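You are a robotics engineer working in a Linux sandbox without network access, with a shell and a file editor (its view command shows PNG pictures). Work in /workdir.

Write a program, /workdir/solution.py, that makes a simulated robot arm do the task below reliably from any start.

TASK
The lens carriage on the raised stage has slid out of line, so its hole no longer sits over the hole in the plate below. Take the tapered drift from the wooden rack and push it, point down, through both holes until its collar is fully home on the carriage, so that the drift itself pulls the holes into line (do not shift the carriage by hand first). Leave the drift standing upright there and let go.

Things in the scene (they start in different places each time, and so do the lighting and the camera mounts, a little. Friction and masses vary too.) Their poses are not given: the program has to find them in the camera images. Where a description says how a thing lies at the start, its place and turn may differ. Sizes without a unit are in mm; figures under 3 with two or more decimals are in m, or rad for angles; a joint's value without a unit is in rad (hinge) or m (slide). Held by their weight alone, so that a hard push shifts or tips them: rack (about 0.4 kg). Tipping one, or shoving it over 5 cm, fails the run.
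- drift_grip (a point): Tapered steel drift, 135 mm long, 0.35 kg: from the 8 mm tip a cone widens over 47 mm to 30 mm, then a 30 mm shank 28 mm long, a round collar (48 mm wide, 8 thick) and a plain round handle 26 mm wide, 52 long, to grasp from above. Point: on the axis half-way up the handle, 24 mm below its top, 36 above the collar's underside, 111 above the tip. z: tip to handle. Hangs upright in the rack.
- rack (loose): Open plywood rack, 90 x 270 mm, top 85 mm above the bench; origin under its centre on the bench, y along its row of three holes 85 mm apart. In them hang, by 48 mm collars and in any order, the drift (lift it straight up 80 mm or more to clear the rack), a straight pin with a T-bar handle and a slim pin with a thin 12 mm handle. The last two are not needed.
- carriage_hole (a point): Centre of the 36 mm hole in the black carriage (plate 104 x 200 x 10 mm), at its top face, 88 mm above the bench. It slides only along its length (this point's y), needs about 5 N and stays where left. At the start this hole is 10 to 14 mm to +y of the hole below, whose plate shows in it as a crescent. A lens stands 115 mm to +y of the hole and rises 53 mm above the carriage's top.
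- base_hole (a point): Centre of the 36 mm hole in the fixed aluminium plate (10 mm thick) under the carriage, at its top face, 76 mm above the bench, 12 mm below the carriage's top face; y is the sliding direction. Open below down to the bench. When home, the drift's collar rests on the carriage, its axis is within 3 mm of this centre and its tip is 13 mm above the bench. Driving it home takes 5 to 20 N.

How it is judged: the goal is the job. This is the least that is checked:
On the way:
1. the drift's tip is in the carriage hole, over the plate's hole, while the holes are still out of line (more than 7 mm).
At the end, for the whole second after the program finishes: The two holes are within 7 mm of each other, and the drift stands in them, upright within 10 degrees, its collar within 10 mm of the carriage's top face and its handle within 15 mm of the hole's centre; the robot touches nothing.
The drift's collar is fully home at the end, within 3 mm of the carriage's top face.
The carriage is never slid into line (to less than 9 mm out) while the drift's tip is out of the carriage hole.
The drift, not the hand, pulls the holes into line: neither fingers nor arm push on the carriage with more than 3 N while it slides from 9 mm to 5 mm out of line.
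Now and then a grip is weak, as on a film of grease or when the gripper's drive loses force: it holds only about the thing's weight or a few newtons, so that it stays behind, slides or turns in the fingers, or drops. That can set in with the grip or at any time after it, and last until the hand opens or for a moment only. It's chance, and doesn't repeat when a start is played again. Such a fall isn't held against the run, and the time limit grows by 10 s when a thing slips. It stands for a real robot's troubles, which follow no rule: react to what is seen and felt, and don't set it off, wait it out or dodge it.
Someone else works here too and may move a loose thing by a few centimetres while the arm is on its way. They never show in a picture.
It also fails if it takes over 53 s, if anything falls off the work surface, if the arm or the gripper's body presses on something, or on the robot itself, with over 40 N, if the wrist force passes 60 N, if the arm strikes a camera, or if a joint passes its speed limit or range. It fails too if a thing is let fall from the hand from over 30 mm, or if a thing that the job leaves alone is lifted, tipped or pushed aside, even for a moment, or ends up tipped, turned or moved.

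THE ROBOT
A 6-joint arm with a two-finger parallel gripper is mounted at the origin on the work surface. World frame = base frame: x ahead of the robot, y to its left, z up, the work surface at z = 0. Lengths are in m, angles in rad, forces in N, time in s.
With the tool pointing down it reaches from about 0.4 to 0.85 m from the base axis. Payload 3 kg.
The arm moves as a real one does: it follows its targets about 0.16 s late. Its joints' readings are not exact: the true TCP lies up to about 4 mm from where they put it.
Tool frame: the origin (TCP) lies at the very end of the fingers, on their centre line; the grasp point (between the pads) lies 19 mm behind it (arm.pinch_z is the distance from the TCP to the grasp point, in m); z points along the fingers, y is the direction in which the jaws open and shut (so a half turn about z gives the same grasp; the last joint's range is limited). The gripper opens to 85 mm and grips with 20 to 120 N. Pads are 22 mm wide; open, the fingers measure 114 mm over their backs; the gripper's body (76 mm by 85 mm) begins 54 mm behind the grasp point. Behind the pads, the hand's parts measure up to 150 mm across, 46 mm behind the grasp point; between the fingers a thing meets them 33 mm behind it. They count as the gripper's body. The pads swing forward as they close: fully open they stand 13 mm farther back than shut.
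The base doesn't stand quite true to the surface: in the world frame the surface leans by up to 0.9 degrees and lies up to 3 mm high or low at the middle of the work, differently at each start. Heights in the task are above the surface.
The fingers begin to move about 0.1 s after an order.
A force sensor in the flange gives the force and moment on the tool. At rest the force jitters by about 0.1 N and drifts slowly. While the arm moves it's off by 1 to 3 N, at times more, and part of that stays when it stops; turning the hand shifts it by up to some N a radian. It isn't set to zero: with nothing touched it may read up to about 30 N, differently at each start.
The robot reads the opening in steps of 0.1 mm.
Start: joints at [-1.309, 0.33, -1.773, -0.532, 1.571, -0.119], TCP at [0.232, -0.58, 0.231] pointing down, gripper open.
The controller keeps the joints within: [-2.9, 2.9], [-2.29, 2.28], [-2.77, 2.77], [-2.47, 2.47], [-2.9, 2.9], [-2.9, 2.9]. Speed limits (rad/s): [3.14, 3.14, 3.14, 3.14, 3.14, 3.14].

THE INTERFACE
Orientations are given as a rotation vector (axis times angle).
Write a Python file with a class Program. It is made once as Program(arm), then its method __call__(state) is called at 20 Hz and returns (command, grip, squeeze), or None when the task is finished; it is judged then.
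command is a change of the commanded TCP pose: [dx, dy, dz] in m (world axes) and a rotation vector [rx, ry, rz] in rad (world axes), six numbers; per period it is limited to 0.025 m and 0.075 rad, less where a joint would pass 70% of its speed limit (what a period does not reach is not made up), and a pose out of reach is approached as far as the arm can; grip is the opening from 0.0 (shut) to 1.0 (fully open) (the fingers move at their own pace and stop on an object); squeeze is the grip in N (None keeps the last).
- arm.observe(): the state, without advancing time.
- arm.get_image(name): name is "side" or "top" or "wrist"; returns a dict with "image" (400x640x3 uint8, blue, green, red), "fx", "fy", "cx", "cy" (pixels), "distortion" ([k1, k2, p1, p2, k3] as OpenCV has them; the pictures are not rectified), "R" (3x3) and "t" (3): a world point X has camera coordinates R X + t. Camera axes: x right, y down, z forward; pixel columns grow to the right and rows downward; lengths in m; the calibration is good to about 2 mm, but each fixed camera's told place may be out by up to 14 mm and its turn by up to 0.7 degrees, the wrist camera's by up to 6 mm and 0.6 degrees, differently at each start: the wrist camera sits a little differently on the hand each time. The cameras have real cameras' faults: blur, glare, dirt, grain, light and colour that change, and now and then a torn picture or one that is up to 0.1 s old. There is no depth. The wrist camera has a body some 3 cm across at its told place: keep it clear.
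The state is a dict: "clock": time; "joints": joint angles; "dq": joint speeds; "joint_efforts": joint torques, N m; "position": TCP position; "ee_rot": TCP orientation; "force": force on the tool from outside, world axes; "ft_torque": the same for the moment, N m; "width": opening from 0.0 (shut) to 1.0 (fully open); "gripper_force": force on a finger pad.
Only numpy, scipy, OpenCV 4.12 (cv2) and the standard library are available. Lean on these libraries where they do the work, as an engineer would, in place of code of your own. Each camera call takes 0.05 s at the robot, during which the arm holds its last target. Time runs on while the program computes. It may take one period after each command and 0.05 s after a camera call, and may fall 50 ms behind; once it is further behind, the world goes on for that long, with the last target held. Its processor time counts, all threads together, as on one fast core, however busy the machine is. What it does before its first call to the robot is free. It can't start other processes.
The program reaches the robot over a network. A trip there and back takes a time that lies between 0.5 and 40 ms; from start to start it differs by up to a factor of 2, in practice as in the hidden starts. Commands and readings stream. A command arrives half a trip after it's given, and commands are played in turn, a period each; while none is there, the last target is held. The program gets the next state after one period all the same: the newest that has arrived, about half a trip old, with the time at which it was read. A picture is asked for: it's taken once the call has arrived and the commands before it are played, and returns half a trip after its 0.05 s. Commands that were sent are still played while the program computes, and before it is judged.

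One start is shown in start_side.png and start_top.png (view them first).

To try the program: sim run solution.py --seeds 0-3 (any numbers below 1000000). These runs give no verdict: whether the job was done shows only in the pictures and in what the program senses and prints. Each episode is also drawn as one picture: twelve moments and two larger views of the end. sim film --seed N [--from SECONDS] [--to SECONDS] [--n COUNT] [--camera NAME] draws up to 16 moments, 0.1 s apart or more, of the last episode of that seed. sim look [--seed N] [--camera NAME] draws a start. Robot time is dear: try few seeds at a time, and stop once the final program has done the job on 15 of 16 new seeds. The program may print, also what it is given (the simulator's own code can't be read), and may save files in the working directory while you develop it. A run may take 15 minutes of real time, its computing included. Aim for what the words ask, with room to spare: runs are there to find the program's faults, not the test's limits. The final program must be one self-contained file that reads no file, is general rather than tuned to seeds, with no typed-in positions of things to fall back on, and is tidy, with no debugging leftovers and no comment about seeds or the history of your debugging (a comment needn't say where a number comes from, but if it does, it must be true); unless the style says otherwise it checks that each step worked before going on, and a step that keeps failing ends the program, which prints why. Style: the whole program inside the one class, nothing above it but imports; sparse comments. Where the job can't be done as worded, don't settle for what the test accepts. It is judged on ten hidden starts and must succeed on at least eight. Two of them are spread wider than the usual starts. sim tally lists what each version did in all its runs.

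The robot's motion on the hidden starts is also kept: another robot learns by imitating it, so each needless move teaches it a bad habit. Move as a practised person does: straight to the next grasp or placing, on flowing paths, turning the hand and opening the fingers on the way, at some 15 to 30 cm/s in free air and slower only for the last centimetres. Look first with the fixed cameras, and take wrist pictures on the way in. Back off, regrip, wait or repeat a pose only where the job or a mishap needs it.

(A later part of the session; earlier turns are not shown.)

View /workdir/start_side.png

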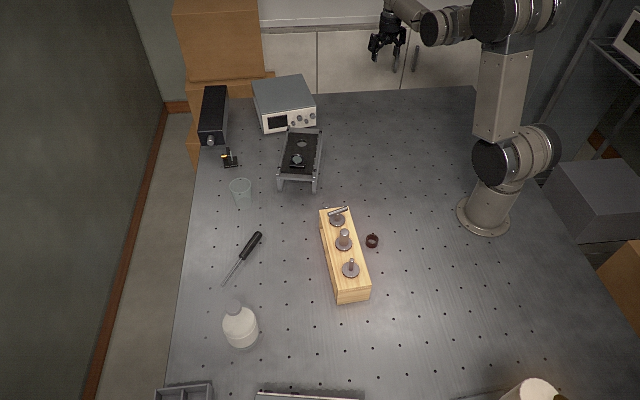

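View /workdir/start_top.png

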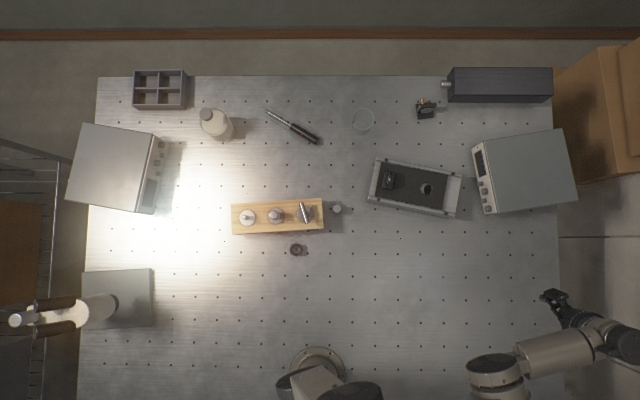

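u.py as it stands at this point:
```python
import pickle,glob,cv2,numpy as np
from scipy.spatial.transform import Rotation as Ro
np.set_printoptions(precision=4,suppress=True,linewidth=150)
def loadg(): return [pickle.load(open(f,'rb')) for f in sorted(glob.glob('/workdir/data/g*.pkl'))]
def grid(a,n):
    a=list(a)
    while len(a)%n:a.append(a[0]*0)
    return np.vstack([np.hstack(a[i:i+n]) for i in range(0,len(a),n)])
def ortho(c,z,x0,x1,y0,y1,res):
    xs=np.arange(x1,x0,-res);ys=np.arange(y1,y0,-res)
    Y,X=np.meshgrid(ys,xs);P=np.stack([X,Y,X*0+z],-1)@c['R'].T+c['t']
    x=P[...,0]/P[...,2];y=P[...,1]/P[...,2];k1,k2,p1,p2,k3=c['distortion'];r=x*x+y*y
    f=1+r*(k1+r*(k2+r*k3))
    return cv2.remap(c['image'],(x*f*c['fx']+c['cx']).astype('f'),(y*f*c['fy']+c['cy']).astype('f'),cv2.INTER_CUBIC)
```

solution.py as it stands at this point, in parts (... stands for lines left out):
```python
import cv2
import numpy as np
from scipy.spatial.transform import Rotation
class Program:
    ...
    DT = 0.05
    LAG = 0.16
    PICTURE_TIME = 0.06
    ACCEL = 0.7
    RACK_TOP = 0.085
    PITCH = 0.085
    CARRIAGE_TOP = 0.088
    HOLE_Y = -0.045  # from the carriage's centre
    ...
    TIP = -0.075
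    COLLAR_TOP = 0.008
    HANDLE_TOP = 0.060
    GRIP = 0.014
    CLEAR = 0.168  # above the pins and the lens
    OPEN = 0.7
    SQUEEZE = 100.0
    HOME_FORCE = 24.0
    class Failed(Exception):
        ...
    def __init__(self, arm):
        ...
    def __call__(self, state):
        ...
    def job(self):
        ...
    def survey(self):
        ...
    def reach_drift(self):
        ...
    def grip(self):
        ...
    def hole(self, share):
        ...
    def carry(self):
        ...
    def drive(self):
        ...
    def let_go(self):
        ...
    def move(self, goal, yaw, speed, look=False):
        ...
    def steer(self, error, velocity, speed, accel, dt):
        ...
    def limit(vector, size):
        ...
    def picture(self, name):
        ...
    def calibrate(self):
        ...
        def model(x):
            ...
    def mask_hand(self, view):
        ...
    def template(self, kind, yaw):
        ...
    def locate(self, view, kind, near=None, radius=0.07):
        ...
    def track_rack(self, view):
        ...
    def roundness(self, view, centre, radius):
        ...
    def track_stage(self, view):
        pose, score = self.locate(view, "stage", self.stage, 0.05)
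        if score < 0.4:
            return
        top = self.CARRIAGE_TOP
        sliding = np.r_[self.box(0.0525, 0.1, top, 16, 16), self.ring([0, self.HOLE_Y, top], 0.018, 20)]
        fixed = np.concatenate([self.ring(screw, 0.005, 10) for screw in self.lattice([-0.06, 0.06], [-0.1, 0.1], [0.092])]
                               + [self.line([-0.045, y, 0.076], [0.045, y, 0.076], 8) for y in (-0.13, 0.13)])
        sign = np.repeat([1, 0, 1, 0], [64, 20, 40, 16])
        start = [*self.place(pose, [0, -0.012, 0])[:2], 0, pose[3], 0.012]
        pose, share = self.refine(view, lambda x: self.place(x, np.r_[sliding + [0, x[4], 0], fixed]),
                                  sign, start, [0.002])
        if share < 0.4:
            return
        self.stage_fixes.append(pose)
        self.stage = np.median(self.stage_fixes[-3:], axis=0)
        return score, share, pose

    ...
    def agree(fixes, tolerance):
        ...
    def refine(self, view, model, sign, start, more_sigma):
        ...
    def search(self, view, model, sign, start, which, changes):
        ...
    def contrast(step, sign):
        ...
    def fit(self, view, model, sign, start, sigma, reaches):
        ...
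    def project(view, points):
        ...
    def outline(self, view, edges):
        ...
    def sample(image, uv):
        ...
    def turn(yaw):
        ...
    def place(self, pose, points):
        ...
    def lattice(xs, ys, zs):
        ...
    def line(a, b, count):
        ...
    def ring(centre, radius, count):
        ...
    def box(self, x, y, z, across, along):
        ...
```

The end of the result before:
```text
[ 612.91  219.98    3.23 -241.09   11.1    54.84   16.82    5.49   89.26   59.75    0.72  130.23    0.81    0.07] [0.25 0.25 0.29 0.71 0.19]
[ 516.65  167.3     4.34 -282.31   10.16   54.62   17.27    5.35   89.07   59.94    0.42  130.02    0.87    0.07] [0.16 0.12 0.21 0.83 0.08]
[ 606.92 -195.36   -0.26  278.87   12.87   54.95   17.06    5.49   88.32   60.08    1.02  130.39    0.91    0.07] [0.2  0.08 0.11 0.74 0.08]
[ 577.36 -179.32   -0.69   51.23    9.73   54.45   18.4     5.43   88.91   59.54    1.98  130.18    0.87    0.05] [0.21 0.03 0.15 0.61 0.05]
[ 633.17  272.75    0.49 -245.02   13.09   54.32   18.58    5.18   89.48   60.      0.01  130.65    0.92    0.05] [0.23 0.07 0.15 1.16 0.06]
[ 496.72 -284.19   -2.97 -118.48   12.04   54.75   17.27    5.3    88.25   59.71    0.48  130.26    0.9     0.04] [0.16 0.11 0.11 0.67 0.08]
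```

```bash
cd /workdir; sed -i 's/self.box(0.0525, 0.1/self.box(0.0547, 0.1/; s/self.ring(screw, 0.005, 10)/self.ring(screw, 0.0054, 10)/; s/\[-0.1, 0.1\], \[0.092\]/[-0.1, 0.1], [0.089]/' solution.py
cat > devtail.py <<'E'

import pickle, time, os
Base = Program
class Rec:
    def __init__(s, arm, p): s.arm=arm; s.p=p; s.pinch_z=arm.pinch_z
    def observe(s): return s.arm.observe()
    def get_image(s, n):
        v=s.arm.get_image(n); s.p._ims.append((n,s.p.state,dict(v),s.p._phase(),None if s.p.held is None else np.array(s.p.held))); return v
class Program(Base):
    def __init__(s, arm):
        s._ims=[];s._log=[];s._ev=[];s._id=time.time_ns();super().__init__(Rec(arm,s))
    def _phase(s):
        import sys
        f=sys._getframe();o=[]
        while f:
            if f.f_code.co_flags&0x20:o.append(f.f_code.co_name)
            f=f.f_back
        return '/'.join(o[::-1][1:])
    def move(s,*a,**k):
        s._ph=s._phase();return super().move(*a,**k)
    def _save(s): pickle.dump(dict(log=s._log,ims=s._ims),open('/workdir/data/r%d.pkl'%s._id,'wb'))
    def __call__(s, st):
        old=getattr(s,'_ph',None)
        r=super().__call__(st)
        ph=getattr(s,'_ph',None)
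        if ph!=old: print('[%.1f %s]'%(st['clock'],ph),end=' ')
        s._log.append((st,ph,s.target.copy(),r))
        if r is None: print('id',s._id%10**9,'stage',np.round(s.stage,4));s._save()
        return r
E
cat > dev.sh <<'E'
cat solution.py devtail.py $2 > dev.py; sim run dev.py --seeds $1
E
sh dev.sh 0-2
```

```text
seed 0: ran (14.32 s, 0.23 s of it while the program computed)
  peaks (forces smoothed over 0.04 s; joint_speed as a share of its limit): {'wrist_N': 25.31, 'joint_speed': 0.36}
  printed:
    [0.0 reach_drift] [4.8 grip] [5.5 carry] [8.8 drive] home 0.002317266261725265 [-4.62965527 -0.34672005 25.11503143]
    [11.7 let_go] id 952427610 stage [ 0.5166  0.1673  0.0043 -0.2847  0.0102]
seed 1: ran (14.73 s, 0.22 s of it while the program computed)
  peaks (forces smoothed over 0.04 s; joint_speed as a share of its limit): {'wrist_N': 24.98, 'joint_speed': 0.39}
  printed:
    [0.0 reach_drift] [5.0 grip] [5.7 carry] [8.9 drive] home -0.00040124354152383523 [-4.01762185  3.0478375  24.18029504]
    [12.2 let_go] id 183940590 stage [ 0.6067 -0.1955  0.      0.2773  0.0128]
seed 2: ran (13.7 s, 0.19 s of it while the program computed)
  peaks (forces smoothed over 0.04 s; joint_speed as a share of its limit): {'wrist_N': 25.21, 'joint_speed': 0.23}
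  printed:
    [0.0 reach_drift] [4.2 grip] [4.9 carry] [7.8 drive] home -0.0005780858578130488 [-3.70059638  1.51629653 25.2993659 ]
    [11.1 let_go] id 7315793 stage [ 0.6126  0.2207  0.0032 -0.24    0.0111]
seed 0 drawn, picture: /workdir/pics/film_25_0.png
seed 1 drawn, picture: /workdir/pics/film_25_1.png
seed 2 drawn, picture: /workdir/pics/film_25_2.png
3 run
```

View /workdir/pics/film_25_1.png

```bash
cd /workdir; cat >> u.py <<'E'
def runs(n): return [pickle.load(open(f,'rb')) for f in sorted(glob.glob('/workdir/data/r*.pkl'))[-n:]]
def run(i): return pickle.load(open(glob.glob('/workdir/data/r*%s.pkl'%i)[0],'rb'))
def table(d,t0=0,t1=99,k=1):
    f0=d['log'][0][0]['force'];pr=None
    for i,(st,ph,tg,r) in enumerate(d['log']):
        v=0 if pr is None else np.linalg.norm(st['position']-pr['position'])/max(st['clock']-pr['clock'],1e-3);pr=st
        if t0<=st['clock']<=t1 and i%k==0: print('%5.2f %-11s'%(st['clock'],ph[-11:]),(st['position']*1e3).round(1),((tg-st['position'])*1e3).round(1),'v%3d'%(v*1e3),(st['force']-f0).round(1),'w%.1f g%.0f'%(st['width']*85,st['gripper_force']))
E
python3 -c "
from u import *
table(run(183940590))
o=[]
for d in runs(3):
    I=[i for i in d['ims'] if i[4] is not None];o+=[I[k][2]['image'] for k in (0,4,-4,-1)]+[d['ims'][-1][2]['image']]
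cv2.imwrite('m.png',grid([o[i*5+j] for j in range(5) for i in range(3)],3))"
```

View /workdir/m.png

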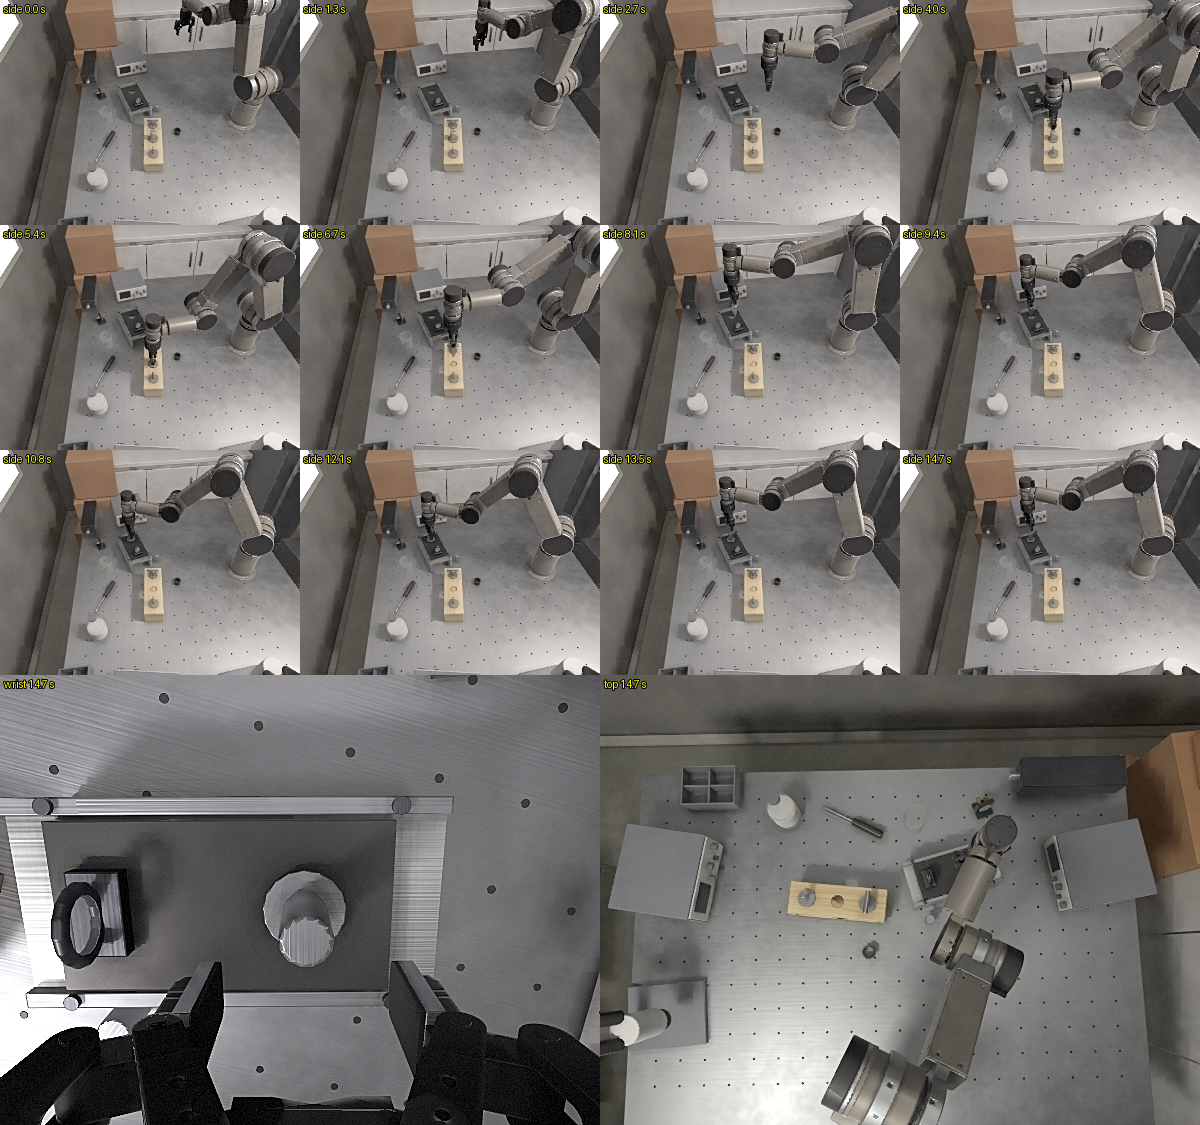

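```text
 0.00 reach_drift [ 232.1 -580.1  230.7] [0.6 1.6 0. ] v  0 [0. 0. 0.] w85.1 g0
 0.38 reach_drift [ 232.1 -580.1  230.7] [1.9 4.9 0.1] v  0 [ 0.   0.1 -0.1] w85.1 g0
 0.43 reach_drift [ 232.1 -580.   230.7] [3.9 9.8 0.3] v  0 [-0.1  0.1 -0.2] w85.1 g0
 0.48 reach_drift [ 232.1 -580.   231. ] [ 6.4 16.3  0.2] v  4 [ 0.5 -0.4 -0.2] w80.5 g0
 0.53 reach_drift [ 231.9 -578.9  231.3] [ 9.9 23.2  0. ] v 24 [-1.4 -0.5  0.8] w74.0 g0
 0.58 reach_drift [ 232.5 -575.4  230.9] [13.1 29.5  0.7] v 71 [ 0.1  0.5 -0.3] w67.2 g0
 0.63 reach_drift [ 234.4 -570.7  231. ] [15.7 36.2  0.9] v101 [-0.5  0.  -0.9] w60.5 g0
 0.68 reach_drift [ 237.  -564.6  231.3] [18.3 43.1  1. ] v133 [-0.   0.  -0.8] w59.5 g0
 0.73 reach_drift [ 240.2 -556.9  231.6] [20.2 48.4  1. ] v166 [-0.5  0.2 -1.4] w59.5 g0
 0.78 reach_drift [ 244.  -547.6  231.9] [21.6 52.2  1.1] v199 [ 0.1  0.1 -0.7] w59.5 g0
 0.83 reach_drift [ 248.4 -537.   232.3] [22.3 54.5  1. ] v231 [-0.1 -0.2  0.2] w59.5 g0
 0.88 reach_drift [ 253.2 -525.3  232.7] [22.7 55.9  1. ] v252 [ 0.2  0.5 -0.2] w59.5 g0
 0.93 reach_drift [ 258.2 -513.   233.1] [22.8 56.6  0.9] v265 [-0.3  0.6 -0.6] w59.5 g0
 0.98 reach_drift [ 263.3 -500.4  233.5] [22.9 57.   0.9] v271 [1.2 0.4 0.1] w59.5 g0
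 1.03 reach_drift [ 268.5 -487.6  233.9] [22.8 57.2  0.8] v275 [0.4 0.1 1.3] w59.5 g0
 1.08 reach_drift [ 273.6 -474.7  234.3] [22.8 57.3  0.7] v278 [0.2 1.1 0.7] w59.5 g0
 1.13 reach_drift [ 278.8 -461.8  234.7] [22.8 57.4  0.7] v278 [ 0.1  1.4 -0.2] w59.5 g0
 1.18 reach_drift [ 284.  -448.8  235. ] [22.7 57.5  0.7] v279 [ 0.   1.2 -0.5] w59.5 g0
 1.23 reach_drift [ 289.2 -435.8  235.4] [22.7 57.5  0.7] v279 [ 0.8  1.9 -0.2] w59.5 g0
 1.28 reach_drift [ 294.4 -422.8  235.7] [22.6 57.5  0.7] v280 [1.6 2.  0.6] w59.5 g0
 1.33 reach_drift [ 299.6 -409.8  236.1] [22.6 57.5  0.6] v279 [2.1 1.4 0.7] w59.5 g0
 1.38 reach_drift [ 304.9 -397.   236.7] [22.4 57.7  0.4] v277 [2.5 2.5 0.6] w59.5 g0
 1.43 reach_drift [ 310.3 -384.3  237.4] [22.2 58.   0.1] v276 [ 3.1  3.1 -1.3] w59.5 g0
 1.48 reach_drift [ 315.7 -371.7  238.2] [21.9 58.4 -0.4] v274 [2.  2.3 0.8] w59.5 g0
 1.53 reach_drift [ 321.2 -359.2  239.1] [21.6 58.9 -1. ] v274 [1.1 3.1 0.2] w59.5 g0
 1.58 reach_drift [ 326.8 -346.6  240.1] [21.2 59.4 -1.6] v275 [ 1.4  3.1 -0.5] w59.5 g0
 1.63 reach_drift [ 332.  -333.6  240.5] [21.1 59.4 -1.7] v279 [ 0.9  3.3 -0.6] w59.5 g0
 1.68 reach_drift [ 337.2 -320.5  240.8] [21.  59.4 -1.6] v281 [ 1.1  2.6 -0.2] w59.5 g0
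 1.73 reach_drift [ 342.4 -307.5  241.1] [20.9 59.3 -1.6] v280 [ 1.4  3.4 -0.3] w59.5 g0
 1.78 reach_drift [ 347.6 -294.5  241.4] [20.8 59.3 -1.6] v280 [0.9 3.4 0.6] w59.5 g0
 1.83 reach_drift [ 352.9 -281.5  241.8] [20.8 59.3 -1.6] v280 [1.6 3.3 1.5] w59.5 g0
 1.88 reach_drift [ 358.1 -268.4  242.1] [20.7 59.3 -1.6] v280 [1.3 3.9 1.4] w59.5 g0
 1.93 reach_drift [ 363.3 -255.4  242.5] [20.6 59.3 -1.6] v280 [ 3.   3.8 -0.5] w59.5 g0
 1.98 reach_drift [ 368.6 -242.4  242.8] [20.5 59.3 -1.6] v280 [1.4 3.2 0.5] w59.5 g0
 2.03 reach_drift [ 373.8 -229.3  243.2] [20.4 59.3 -1.6] v280 [ 1.8  4.2 -0.1] w59.5 g0
 2.08 reach_drift [ 379.  -216.3  243.5] [20.4 59.3 -1.6] v280 [ 2.6  4.9 -0.2] w59.5 g0
 2.13 reach_drift [ 384.2 -203.3  243.8] [20.3 59.2 -1.5] v281 [ 0.4  5.3 -0.4] w59.5 g0
 2.18 reach_drift [ 389.4 -190.2  244.2] [20.2 59.2 -1.6] v280 [ 2.4  4.6 -0.3] w59.5 g0
 2.23 reach_drift [ 394.7 -177.2  244.5] [20.1 59.2 -1.6] v280 [ 3.5  4.2 -0.6] w59.5 g0
 2.28 reach_drift [ 399.9 -164.1  244.8] [20.1 59.1 -1.5] v281 [2.5 4.5 1.1] w59.5 g0
 2.33 reach_drift [ 404.8 -150.9  244.7] [20.3 58.9 -1.1] v281 [2.3 3.9 0.3] w59.5 g0
 2.38 reach_drift [ 409.3 -137.5  244.5] [21.  58.5 -0.5] v283 [2.  4.9 0.3] w59.5 g0
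 2.43 reach_drift [ 413.4 -124.   244.4] [25.  65.8  0.2] v283 [ 1.3  3.3 -0.1] w59.5 g0
 2.48 reach_drift [ 417.7 -110.6  244.5] [25.9 60.9  0.5] v281 [ 2.   4.5 -0.5] w59.5 g0
 2.60 reach_drift [429.9 -78.9 245.6] [20.1 37.   0.1] v290 [2.  6.7 0.2] w59.5 g0
 2.65 reach_drift [433.4 -69.4 245.7] [30.4 44.5  1.3] v203 [1.9 4.9 0.7] w59.5 g0
 2.70 reach_drift [437.2 -61.1 245.9] [31.4 44.8  1.6] v182 [1.1 4.  0.5] w59.5 g0
 2.82 reach_drift [451.1 -40.1 247. ] [21.5 33.   0.9] v216 [2.1 4.7 0.9] w59.5 g0
 2.87 reach_drift [455.9 -33.1 247.2] [25.7 46.   1.6] v170 [1.9 4.8 0. ] w59.5 g0
 2.92 reach_drift [460.2 -26.  247.4] [25.4 48.1  1.7] v165 [ 1.2  3.3 -0.5] w59.5 g0
 3.03 reach_drift [471.7  -4.  248.7] [18.  35.2  0.9] v213 [ 3.2  7.7 -0.2] w59.5 g0
 3.08 reach_drift [475.3   3.7 249.1] [23.3 47.6  1.4] v170 [ 1.3  4.1 -0.7] w59.5 g0
 3.13 reach_drift [478.8  11.3 249.5] [24.  49.1  1.4] v166 [1.  4.1 0.6] w59.5 g0
 3.25 reach_drift [489.6  33.9 251.1] [17.3 35.6  0.1] v214 [ 3.1  8.2 -0.8] w59.5 g0
 3.30 reach_drift [493.2  41.7 251.6] [22.7 47.6 -3.9] v172 [ 1.3  4.3 -0.4] w59.5 g0
 3.35 reach_drift [496.7  49.3 252.1] [22.9 48.3 -7.5] v168 [ 0.8  3.3 -0.4] w59.5 g0
 3.47 reach_drift [506.4  71.8 250.5] [ 16.6  33.2 -10.5] v210 [2.3 7.6 0. ] w59.5 g0
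 3.52 reach_drift [509.2  79.5 248.9] [ 18.8  36.6 -25.2] v167 [ 0.3  4.6 -0. ] w59.5 g0
 3.57 reach_drift [513.   86.8 247.4] [ 16.7  32.8 -31.8] v167 [ 1.1  3.9 -0.3] w59.5 g0
 3.68 reach_drift [521.3 104.2 235.3] [  9.4  17.5 -28. ] v195 [ 2.   5.4 -1.9] w59.5 g0
 3.73 reach_drift [523.5 109.2 229.9] [  9.2  16.4 -39.5] v154 [ 1.9  4.9 -0.6] w59.5 g0
 3.78 reach_drift [526.3 113.3 225.3] [  6.9  13.5 -41.2] v135 [1.8 5.1 0.1] w59.5 g0
 3.90 reach_drift [532.9 120.8 209.4] [  0.8   6.9 -31. ] v160 [ 1.4  4.8 -1. ] w59.5 g0
 3.95 reach_drift [533.6 122.7 202.6] [  0.9   6.6 -35.1] v141 [ 0.8  4.3 -1.5] w59.5 g0
 4.00 reach_drift [534.4 124.2 196.8] [  0.4   5.6 -36. ] v120 [ 1.5  4.8 -0.5] w59.5 g0
 4.12 reach_drift [536.  127.  182.2] [ -1.1   3.  -29.8] v128 [ 2.4  4.1 -0.2] w59.5 g0
 4.17 reach_drift [536.2 127.8 177.3] [ -1.5   1.8 -46. ] v 99 [1.4 4.6 0.3] w59.5 g0
 4.22 reach_drift [536.7 128.4 172.4] [ -2.    1.1 -48.9] v100 [1.5 4.  0.4] w59.5 g0
 4.33 reach_drift [537.6 128.9 152.1] [ -2.9   0.4 -35. ] v173 [ 1.5  4.  -0.5] w59.5 g0
 4.38 reach_drift [537.3 128.9 144.4] [ -2.7   0.2 -39.3] v154 [1.6 5.  0.3] w59.5 g0
 4.43 reach_drift [537.3 128.9 137.6] [ -2.6   0.1 -36.3] v135 [1.8 4.1 0.3] w59.5 g0
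 4.55 reach_drift [537.4 128.9 120.8] [ -2.5   0.2 -21.5] v144 [ 2.8  4.9 -0.2] w59.5 g0
 4.60 reach_drift [537.2 128.9 115.6] [ -2.    0.2 -15.8] v103 [2.  4.  0.5] w59.5 g0
 4.65 reach_drift [537.2 128.9 111.5] [ -1.9   0.3 -11.8] v 81 [2.2 3.8 0.4] w59.5 g0
 4.77 reach_drift [536.7 128.8 104.9] [-1.3  0.5 -5.3] v 56 [1.9 4.7 0.2] w59.5 g0
 4.82 reach_drift [536.5 128.8 103.4] [-1.1  0.5 -3.8] v 29 [2.1 4.6 0.1] w59.5 g0
 4.87 reach_drift [536.4 128.8 102.6] [-1.   0.5 -3. ] v 17 [2.2 4.3 0.5] w59.5 g0
 4.92 reach_drift [536.3 128.8 101.9] [-0.8  0.6 -2.3] v 13 [1.8 4.2 0.2] w59.5 g0
 4.97 reach_drift [536.2 128.8 101.4] [-0.7  0.6 -1.9] v  9 [1.7 3.8 0.2] w59.5 g0
 5.02 grip        [536.1 128.8 101.1] [-0.7  0.6 -1.5] v  6 [1.9 4.  0.5] w59.5 g0
 5.07 grip        [536.  128.8 100.8] [-0.6  0.6 -1.3] v  5 [1.8 4.  0.4] w59.5 g0
 5.12 grip        [536.  128.8 100.7] [-0.5  0.6 -1.1] v  3 [2.  4.4 0.6] w59.5 g0
 5.17 grip        [535.9 128.7 100.5] [-0.5  0.7 -0.9] v  3 [1.9 4.5 0.4] w54.8 g0
 5.22 grip        [535.8 129.  100.4] [-0.3  0.4 -0.8] v  6 [2.  4.8 0.5] w47.6 g0
 5.27 grip        [535.8 129.3 100.3] [-0.3  0.1 -0.8] v  5 [1.9 4.9 0.3] w40.2 g0
 5.32 grip        [535.7 129.4 100.3] [-0.2 -0.  -0.7] v  3 [1.9 4.7 0.7] w32.7 g0
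 5.37 grip        [535.7 129.4 100.3] [-0.2 -0.  -0.7] v  0 [-0.4 -0.3 10.5] w25.3 g19
 5.42 grip        [535.9 129.5 100.5] [-0.5 -0.1 -1. ] v  6 [1.3 3.8 5.9] w23.9 g98
 5.47 grip        [536.  129.4 100.6] [-0.5 -0.  -1. ] v  1 [1.  3.9 5.8] w23.9 g98
 5.52 grip        [536.  129.4 100.5] [-0.5 -0.  -1. ] v  0 [1.2 3.6 5.9] w23.9 g98
 5.57 grip        [536.  129.5 100.5] [-0.5 -0.1 -1. ] v  0 [1.1 3.9 6. ] w23.9 g98
 5.62 grip        [536.  129.5 100.6] [-0.5 -0.1 -1. ] v  0 [1.1 3.8 5.9] w23.9 g98
 5.67 grip        [536.  129.5 100.6] [-0.5 -0.  -1. ] v  0 [0.9 3.7 5.9] w23.9 g98
 5.72 carry       [536.  129.4 100.5] [-0.5 -0.   0.8] v  0 [1.1 3.8 5.8] w23.9 g98
 5.83 carry       [536.  129.5 100.6] [-0.5 -0.1  4.2] v  0 [1.  3.7 5.9] w23.9 g98
 5.88 carry       [536.  129.4 100.6] [-0.5 -0.   9.5] v  1 [1.  3.8 5.8] w23.9 g98
 5.93 carry       [536.  129.4 100.6] [-0.5 -0.  16.5] v  0 [1.1 3.7 5.8] w23.9 g98
 5.98 carry       [535.7 129.4 100.9] [-0.2 -0.  24.9] v  9 [ 1.7  4.3 -2.7] w23.9 g98
 6.03 carry       [534.1 129.3 102.3] [ 1.4  0.1 34. ] v 42 [ 2.1  3.7 -3.2] w23.9 g98
 6.08 carry       [532.3 129.1 105.7] [ 3.2  0.3 41.6] v 76 [ 6.   3.4 -5. ] w23.9 g98
 6.13 carry       [531.6 129.  111.4] [ 3.9  0.4 46.9] v116 [ 3.8  4.6 -5.4] w23.9 g98
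 6.18 carry       [531.7 129.  119.4] [ 3.7  0.4 49.9] v159 [ 3.3  4.4 -4.3] w23.9 g98
 6.23 carry       [532.  129.1 128.7] [ 3.5  0.3 51.6] v185 [ 1.8  5.3 -3.5] w23.9 g98
 6.28 carry       [532.1 129.1 138.6] [ 3.3  0.3 52.7] v199 [ 1.6  4.6 -3.7] w23.9 g98
 6.33 carry       [532.4 129.1 149.1] [ 3.1  0.3 53.2] v208 [ 1.4  4.3 -4. ] w23.9 g98
 6.38 carry       [532.6 129.1 159.8] [ 2.8  0.3 53.2] v213 [ 1.3  4.6 -3.2] w23.9 g98
 6.43 carry       [532.8 129.2 170.6] [ 2.6  0.3 52.2] v216 [ 2.5  5.2 -3. ] w23.9 g98
 6.48 carry       [533.  129.2 181.4] [ 2.8 -1.5 51.2] v216 [ 2.   4.  -3.8] w23.9 g98
 6.53 carry       [533.2 129.2 192.1] [  5.1 -13.3  60.5] v214 [ 1.9  4.8 -3.2] w23.9 g98
 6.58 carry       [533.3 129.2 202.6] [  6.2 -19.5  57.7] v209 [ 1.2  4.3 -2.3] w23.9 g98
 6.70 carry       [534.3 126.3 229. ] [  6.6 -23.9  37.4] v227 [ 0.4  2.5 -0.5] w23.9 g98
 6.75 carry       [535.1 123.5 237.6] [  9.9 -40.9  34.9] v181 [ 2.   5.1 -2.1] w23.9 g98
 6.80 carry       [535.8 119.7 244.6] [ 11.2 -46.9  29.2] v160 [ 1.3  6.  -4.1] w23.9 g98
 6.92 carry       [539.7 101.8 258.7] [  9.4 -39.6  14.8] v198 [ 1.   4.6 -2.2] w23.9 g98
 6.97 carry       [541.2  94.7 262.2] [ 12.8 -56.2   9.8] v161 [ 0.9  6.  -1.8] w23.9 g98
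 7.02 carry       [542.7  87.4 264.4] [ 14.  -59.5   7.1] v155 [ 1.4  5.2 -2.8] w23.9 g98
 7.13 carry       [548.2  62.  267.9] [ 11.2 -44.8   3.1] v224 [ 1.4  4.6 -1.9] w23.9 g98
 7.18 carry       [550.1  53.  269.2] [ 15.2 -59.2   0.5] v185 [ 0.2  6.1 -3.8] w23.9 g98
 7.23 carry       [552.2  44.3 269.9] [ 15.9 -61.2  -0.7] v179 [ 1.2  5.7 -3.2] w23.9 g98
 7.35 carry       [558.6  18.  268.6] [ 12.1 -45.5  -0.1] v232 [ 0.7  3.1 -2.8] w23.9 g98
 7.40 carry       [560.7   8.8 268. ] [ 15.9 -59.8  -0.6] v187 [ 1.1  5.6 -2.9] w23.9 g98
 7.45 carry       [562.8   0.  267.3] [ 16.4 -61.7  -0.6] v181 [ 1.3  6.6 -1.9] w23.9 g98
 7.57 carry       [569.7 -26.4 265.9] [ 12.1 -45.9   0.4] v234 [ 1.2  3.7 -3.2] w23.9 g98
 7.62 carry       [571.9 -35.5 265.3] [ 15.7 -60.2  -0.3] v188 [ 0.5  5.9 -3.7] w23.9 g98
 7.67 carry       [574.2 -44.3 264.8] [ 16.1 -62.1  -0.3] v181 [ 0.9  5.3 -2.9] w23.9 g98
 7.78 carry       [581.5 -70.9 263.8] [ 11.3 -46.2   0.1] v236 [ 1.4  2.5 -2.3] w23.9 g98
 7.83 carry       [584.  -80.4 263.6] [ 14.5 -60.2  -0.9] v195 [ 0.1  7.  -2.6] w23.9 g98
 7.88 carry       [586.9 -90.1 263.9] [ 14.1 -61.2  -1.8] v202 [ 1.   6.6 -3.3] w23.9 g98
 8.00 carry       [ 594.4 -118.2  263.5] [  9.1 -43.8  -1.9] v249 [ 1.2  4.2 -2.7] w23.9 g98
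 8.05 carry       [ 596.5 -127.9  262.9] [ 12.5 -57.7  -2.5] v197 [ 0.1  7.  -3.8] w23.9 g98
 8.10 carry       [ 598.6 -137.3  262.5] [ 12.4 -57.7  -3.8] v193 [ 0.4  6.5 -2.5] w23.9 g98
 8.22 carry       [ 605.3 -165.   261.6] [  7.6 -38.4  -5.9] v244 [ 1.7  4.3 -4.4] w23.9 g98
 8.27 carry       [ 607.2 -174.4  260.9] [  8.5 -42.6 -18.1] v191 [ 0.5  5.7 -3. ] w23.9 g98
 8.32 carry       [ 609.1 -182.9  260. ] [  7.6 -38.7 -23.7] v176 [ 0.7  5.9 -2.5] w23.9 g98
 8.43 carry       [ 611.5 -202.9  249.1] [  5.7 -21.7 -19.9] v196 [ 1.2  4.5 -4.8] w23.9 g98
 8.48 carry       [ 612.8 -209.1  244.9] [  5.2 -20.4 -30.6] v152 [ 1.7  5.9 -3.3] w23.9 g98
 8.53 carry       [ 614.4 -214.4  241.1] [  3.6 -16.4 -32.5] v133 [ 0.6  5.7 -2.2] w23.9 g98
 8.65 carry       [ 619.2 -225.4  229.2] [ -1.2  -6.5 -25.7] v144 [ 1.6  4.9 -2.9] w23.9 g98
 8.70 carry       [ 619.9 -228.   224. ] [ -1.9  -5.4 -29.1] v116 [ 1.4  5.4 -2.9] w23.9 g98
 8.75 carry       [ 620.  -229.7  218.6] [ -2.1  -4.  -25.9] v113 [ 1.6  5.9 -2.5] w23.9 g98
 8.87 carry       [ 619.6 -232.6  205. ] [ -1.8  -1.2 -13.2] v118 [ 0.7  5.4 -3.5] w23.9 g98
 8.92 drive       [ 619.2 -233.3  200.8] [ -1.5  -0.6 -11.5] v 85 [ 0.2  6.  -3.6] w23.9 g98
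 8.97 drive       [ 619.  -233.7  197.9] [ -1.3  -0.2 -12.1] v 59 [ 1.   5.7 -3.5] w23.9 g98
 9.02 drive       [ 618.8 -234.   195.7] [ -1.1   0.1 -13.4] v 44 [ 1.2  5.3 -3.2] w23.9 g98
 9.07 drive       [ 618.6 -234.1  193.4] [ -1.    0.3 -14.6] v 46 [ 1.5  5.7 -2.4] w23.9 g98
 9.12 drive       [ 618.5 -234.2  190.7] [ -0.9   0.4 -15.4] v 54 [ 0.9  5.4 -2.1] w23.9 g98
 9.17 drive       [ 618.3 -234.2  187.4] [ -0.7   0.4 -15.6] v 64 [ 1.2  5.7 -2.6] w23.9 g98
 9.22 drive       [ 618.2 -234.2  184.1] [ -0.5   0.4 -15.8] v 67 [ 1.3  6.1 -2.2] w23.9 g98
 9.27 drive       [ 618.1 -234.2  180.5] [ -0.4   0.4 -15.7] v 70 [ 1.   6.4 -3.3] w23.9 g98
 9.32 drive       [ 618.  -234.2  177. ] [ -0.4   0.4 -15.7] v 70 [ 1.2  6.2 -2.7] w23.9 g98
 9.37 drive       [ 617.9 -234.2  173.5] [ -0.3   0.4 -15.7] v 71 [ 1.2  5.3 -2.6] w23.9 g98
 9.42 drive       [ 617.9 -234.2  169.9] [ -0.3   0.4 -15.6] v 70 [ 1.1  6.1 -3.1] w23.9 g98
 9.47 drive       [ 617.9 -234.2  166.4] [ -0.2   0.2 -15.6] v 70 [ 1.3  6.  -3. ] w23.9 g98
 9.52 drive       [ 617.9 -234.3  162.9] [ -0.1   0.  -15.6] v 70 [ 1.   6.2 -2.4] w23.9 g98
 9.57 drive       [ 617.8 -234.3  159.4] [  0.   -0.3 -15.5] v 70 [ 1.4  6.  -2.3] w23.9 g98
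 9.62 drive       [ 617.8 -234.3  155.8] [  0.1  -0.8 -15.5] v 70 [ 0.9  6.2 -2.2] w23.9 g98
 9.67 drive       [ 617.9 -234.4  152.3] [  0.2  -1.2 -15.4] v 69 [ 1.1  7.5 -1.8] w23.9 g98
 9.72 drive       [ 618.2 -233.9  148.8] [  0.1  -2.1 -15. ] v 72 [ 0.1 11.2 -0.4] w23.9 g99
 9.77 drive       [ 618.4 -233.8  145.2] [ -0.   -2.7 -14.3] v 70 [-0.5 11.6  0.4] w23.9 g99
 9.82 drive       [ 618.6 -234.   141.9] [ -0.1  -2.9 -13.5] v 68 [ 0.2 11.3  0.1] w23.9 g99
 9.87 drive       [ 618.7 -234.5  138.5] [ -0.1  -2.8 -12.4] v 67 [ 0.  10.7 -0.6] w23.9 g99
 9.92 drive       [ 618.8 -235.   135.4] [ -0.1  -2.7 -11.4] v 63 [-0.8 12.5 -0.1] w23.9 g99
 9.97 drive       [ 618.9 -235.4  132.5] [ -0.1  -2.4 -10.4] v 58 [-0.2 10.7 -1.3] w23.9 g99
10.02 drive       [ 619.  -235.9  129.8] [-0.2 -2.1 -9.4] v 53 [ 0.3 10.7 -1.9] w25.1 g30
10.07 drive       [ 619.  -236.2  127.3] [-0.1 -1.9 -8.4] v 51 [ 0.4 10.8 -1.9] w25.3 g24
10.12 drive       [ 619.  -236.6  125.1] [-0.2 -1.7 -7.6] v 44 [-0.1 10.7 -1.5] w25.3 g24
10.17 drive       [ 619.1 -236.8  123.1] [-0.2 -1.5 -6.9] v 39 [ 0.1 10.8 -1. ] w25.3 g24
10.22 drive       [ 619.2 -237.1  121.3] [-0.2 -1.3 -6.2] v 35 [ 0.4 10.2 -1.9] w25.3 g24
10.27 drive       [ 619.2 -237.2  119.7] [-0.3 -1.2 -5.6] v 31 [ 0.2 10.3 -1.6] w25.3 g24
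10.32 drive       [ 619.2 -237.3  118.2] [-0.3 -1.1 -5. ] v 30 [ 0.2 10.5 -1.6] w25.3 g24
10.37 drive       [ 619.3 -237.4  117. ] [-0.3 -1.1 -4.5] v 25 [ 0.1 10.6 -1.5] w25.3 g23
10.42 drive       [ 619.3 -237.5  115.8] [-0.3 -1.  -4.1] v 23 [-0.1 10.8 -1.7] w25.3 g23
10.47 drive       [ 619.3 -237.5  114.7] [-0.3 -1.  -3.7] v 21 [ 0.3 10.9 -1.5] w25.3 g23
10.52 drive       [ 619.3 -237.6  113.8] [-0.4 -1.  -3.4] v 17 [ 0.5 11.9 -1.6] w24.1 g86
10.57 drive       [ 619.4 -237.6  112.9] [-0.4 -0.9 -3. ] v 17 [-0.2 11.1 -2.1] w23.9 g98
10.62 drive       [ 619.4 -237.6  112.2] [-0.4 -1.  -2.8] v 14 [ 0.4 10.9 -2. ] w23.9 g98
10.67 drive       [ 619.4 -237.6  111.5] [-0.4 -0.9 -2.6] v 13 [-0.1 10.8 -1.7] w23.9 g98
10.72 drive       [ 619.4 -237.6  110.9] [-0.5 -0.9 -2.4] v 11 [-0.2 10.5 -1.7] w23.9 g98
10.77 drive       [ 619.4 -237.6  110.3] [-0.5 -1.  -2.2] v 11 [-0.1 10.5 -1.8] w23.9 g98
10.82 drive       [ 619.5 -237.7  109.9] [-0.5 -0.9 -2.2] v  8 [ 0.1 10.9 -1.7] w23.9 g98
10.87 drive       [ 619.5 -237.7  109.4] [-0.5 -1.  -2.1] v  9 [ 0.  10.9 -1.6] w23.9 g98
10.92 drive       [ 619.5 -237.7  109. ] [-0.5 -0.9 -2. ] v  8 [ 0.3 10.9 -1.8] w23.9 g98
10.97 drive       [ 619.5 -237.7  108.5] [-0.5 -1.  -2. ] v  9 [ 0.1 10.9 -1.5] w23.9 g98
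11.02 drive       [ 619.5 -237.7  108.1] [-0.5 -0.9 -2. ] v  7 [ 0.2 10.9 -1.7] w23.9 g98
11.07 drive       [ 619.5 -237.7  107.7] [-0.5 -1.  -2. ] v  8 [ 0.1 11.  -1.7] w23.9 g98
11.12 drive       [ 619.5 -237.7  107.3] [-0.5 -1.  -2. ] v  7 [ 0.1 10.9 -1.9] w23.9 g98
11.17 drive       [ 619.5 -237.7  107. ] [-0.5 -1.  -2. ] v  7 [ 0.3 10.5 -1.7] w23.9 g98
11.22 drive       [ 619.5 -237.7  106.6] [-0.5 -0.9 -2. ] v  7 [ 0.  10.7 -1.5] w23.9 g98
11.27 drive       [ 619.5 -237.7  106.1] [-0.5 -1.  -2. ] v  9 [-0.1 10.4 -2. ] w23.9 g98
11.32 drive       [ 619.5 -237.7  105.7] [-0.5 -1.  -1.9] v  8 [ 0.  10.8 -1.6] w23.9 g98
11.37 drive       [ 619.5 -237.7  105.3] [-0.5 -1.  -2. ] v  7 [ 0.3 10.6 -1.6] w23.9 g98
11.42 drive       [ 619.5 -237.7  105. ] [-0.5 -1.  -2. ] v  7 [ 0.2 10.6 -1.8] w23.9 g98
11.47 drive       [ 619.5 -237.6  104.5] [-0.5 -1.  -2. ] v  9 [ 0.4 10.4 -1.7] w23.9 g98
11.52 drive       [ 619.5 -237.7  104.2] [-0.5 -1.  -2. ] v  7 [ 0.3 10.3 -1.5] w23.9 g98
11.57 drive       [ 619.5 -237.7  103.8] [-0.5 -1.  -2. ] v  8 [ 0.1 10.5 -1.9] w23.9 g98
11.62 drive       [ 619.5 -237.7  103.3] [-0.5 -1.  -2. ] v  8 [-0.3 10.6 -1.9] w23.9 g98
11.67 drive       [ 619.5 -237.7  103. ] [-0.5 -1.  -2. ] v  7 [-0.1 10.1 -2. ] w23.9 g98
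11.72 drive       [ 619.7 -237.8  102.8] [-0.7 -0.9 -2.3] v  4 [-2.   9.6  3. ] w23.9 g99
11.77 drive       [ 619.9 -237.9  102.8] [-0.9 -0.8 -2.6] v  5 [-2.4 10.   5.8] w23.9 g99
11.82 drive       [ 620.1 -238.1  102.8] [-1.1 -0.7 -3. ] v  4 [-2.9  9.7  8.5] w23.9 g99
11.87 drive       [ 620.3 -238.1  102.7] [-1.3 -0.6 -3.4] v  4 [-3.5  9.4 11.5] w23.9 g100
11.92 drive       [ 620.5 -238.3  102.7] [-1.5 -0.4 -3.7] v  4 [-4.4  9.4 14.7] w23.9 g100
11.97 drive       [ 620.7 -238.6  102.6] [-1.7 -0.2 -4.1] v  6 [-2.9  9.  17.4] w23.9 g100
12.02 drive       [ 620.8 -238.9  102.6] [-1.8  0.2 -2.6] v  7 [-3.8  9.1 20.5] w23.9 g101
12.07 drive       [ 620.9 -239.3  102.6] [-1.9  0.5 -1.7] v  7 [-6.1  8.4 24.5] w23.9 g101
12.12 drive       [ 621.  -239.5  102.6] [-2.   0.7 -1. ] v  4 [-5.3  8.7 23.6] w23.9 g101
12.17 let_go      [ 621.  -239.5  102.6] [-1.9  0.7 -1. ] v  0 [-4.9  8.9 23.3] w23.9 g101
12.22 let_go      [ 621.  -239.5  102.6] [-2.   0.7 -1.1] v  1 [-4.7  9.1 23.4] w23.9 g101
12.27 let_go      [ 621.  -239.5  102.6] [-2.   0.8 -1.1] v  0 [-4.8  9.  23.3] w23.9 g101
12.32 let_go      [ 620.8 -239.5  102.4] [-1.8  0.7 -0.9] v  5 [ 1.3  5.4 -0.1] w28.6 g0
12.37 let_go      [ 620.9 -239.4  102.5] [-1.9  0.7 -0.9] v  1 [1.2 5.3 0.4] w35.9 g0
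12.42 let_go      [ 620.9 -239.4  102.5] [-1.9  0.7  0.8] v  0 [1.2 5.3 0.8] w43.3 g0
12.47 let_go      [ 620.5 -239.2  102. ] [-1.5  0.5  4.8] v 11 [1.2 6.  0.7] w50.7 g0
12.52 let_go      [ 620.  -239.   101.5] [-1.   0.3 10.5] v 14 [0.9 6.1 1.4] w57.9 g0
12.57 let_go      [ 619.4 -238.7  100.7] [-0.4 -0.  18.3] v 21 [1.6 6.  1. ] w59.4 g0
12.62 let_go      [ 618.4 -238.2  101. ] [ 0.6 -0.5 26.8] v 21 [ 1.6  6.2 -0.3] w59.5 g0
12.67 let_go      [ 617.7 -237.8  103.6] [ 1.3 -0.9 33.9] v 55 [1.5 6.  0.3] w59.5 g0
12.72 let_go      [ 616.6 -237.2  107.7] [ 2.4 -1.5 38.6] v 85 [0.8 5.  0.1] w59.5 g0
12.77 let_go      [ 616.  -236.9  113.8] [ 3.  -1.8 40.4] v121 [ 0.4  5.4 -0.5] w59.5 g0
12.82 let_go      [ 616.1 -237.   121.6] [ 2.9 -1.8 39.5] v156 [ 2.   5.9 -0.3] w59.5 g0
12.87 let_go      [ 616.4 -237.1  130. ] [ 2.7 -1.7 37. ] v169 [ 1.7  5.9 -0.5] w59.5 g0
12.92 let_go      [ 616.5 -237.2  138.4] [ 2.5 -1.6 33.7] v166 [1.9 5.9 0.8] w59.5 g0
12.97 let_go      [ 616.6 -237.2  146.1] [ 2.4 -1.5 29.4] v154 [1.4 6.1 0.6] w59.5 g0
13.02 let_go      [ 616.7 -237.2  153. ] [ 2.4 -1.5 24.6] v139 [0.7 5.3 0.5] w59.5 g0
13.07 let_go      [ 616.7 -237.3  159.2] [ 2.3 -1.4 19.9] v122 [1.3 6.  0.4] w59.5 g0
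13.12 let_go      [ 616.8 -237.3  164.4] [ 2.2 -1.4 15.5] v105 [1.1 6.4 0.3] w59.5 g0
13.17 let_go      [ 617.2 -237.5  169. ] [ 1.8 -1.2 11.5] v 91 [1.1 6.3 0.8] w59.5 g0
13.22 let_go      [ 617.7 -237.8  172.7] [ 1.3 -0.9  8.2] v 74 [1.9 5.7 0.9] w59.5 g0
13.27 let_go      [ 618.  -238.   175.4] [ 1.  -0.8  5.7] v 54 [1.9 6.5 0.2] w59.5 g0
13.32 let_go      [ 618.3 -238.1  177.3] [ 0.7 -0.6  4. ] v 38 [1.6 6.5 0.2] w59.5 g0
13.37 let_go      [ 618.5 -238.2  178.6] [ 0.5 -0.5  2.6] v 27 [1.7 5.9 0.3] w59.5 g0
```

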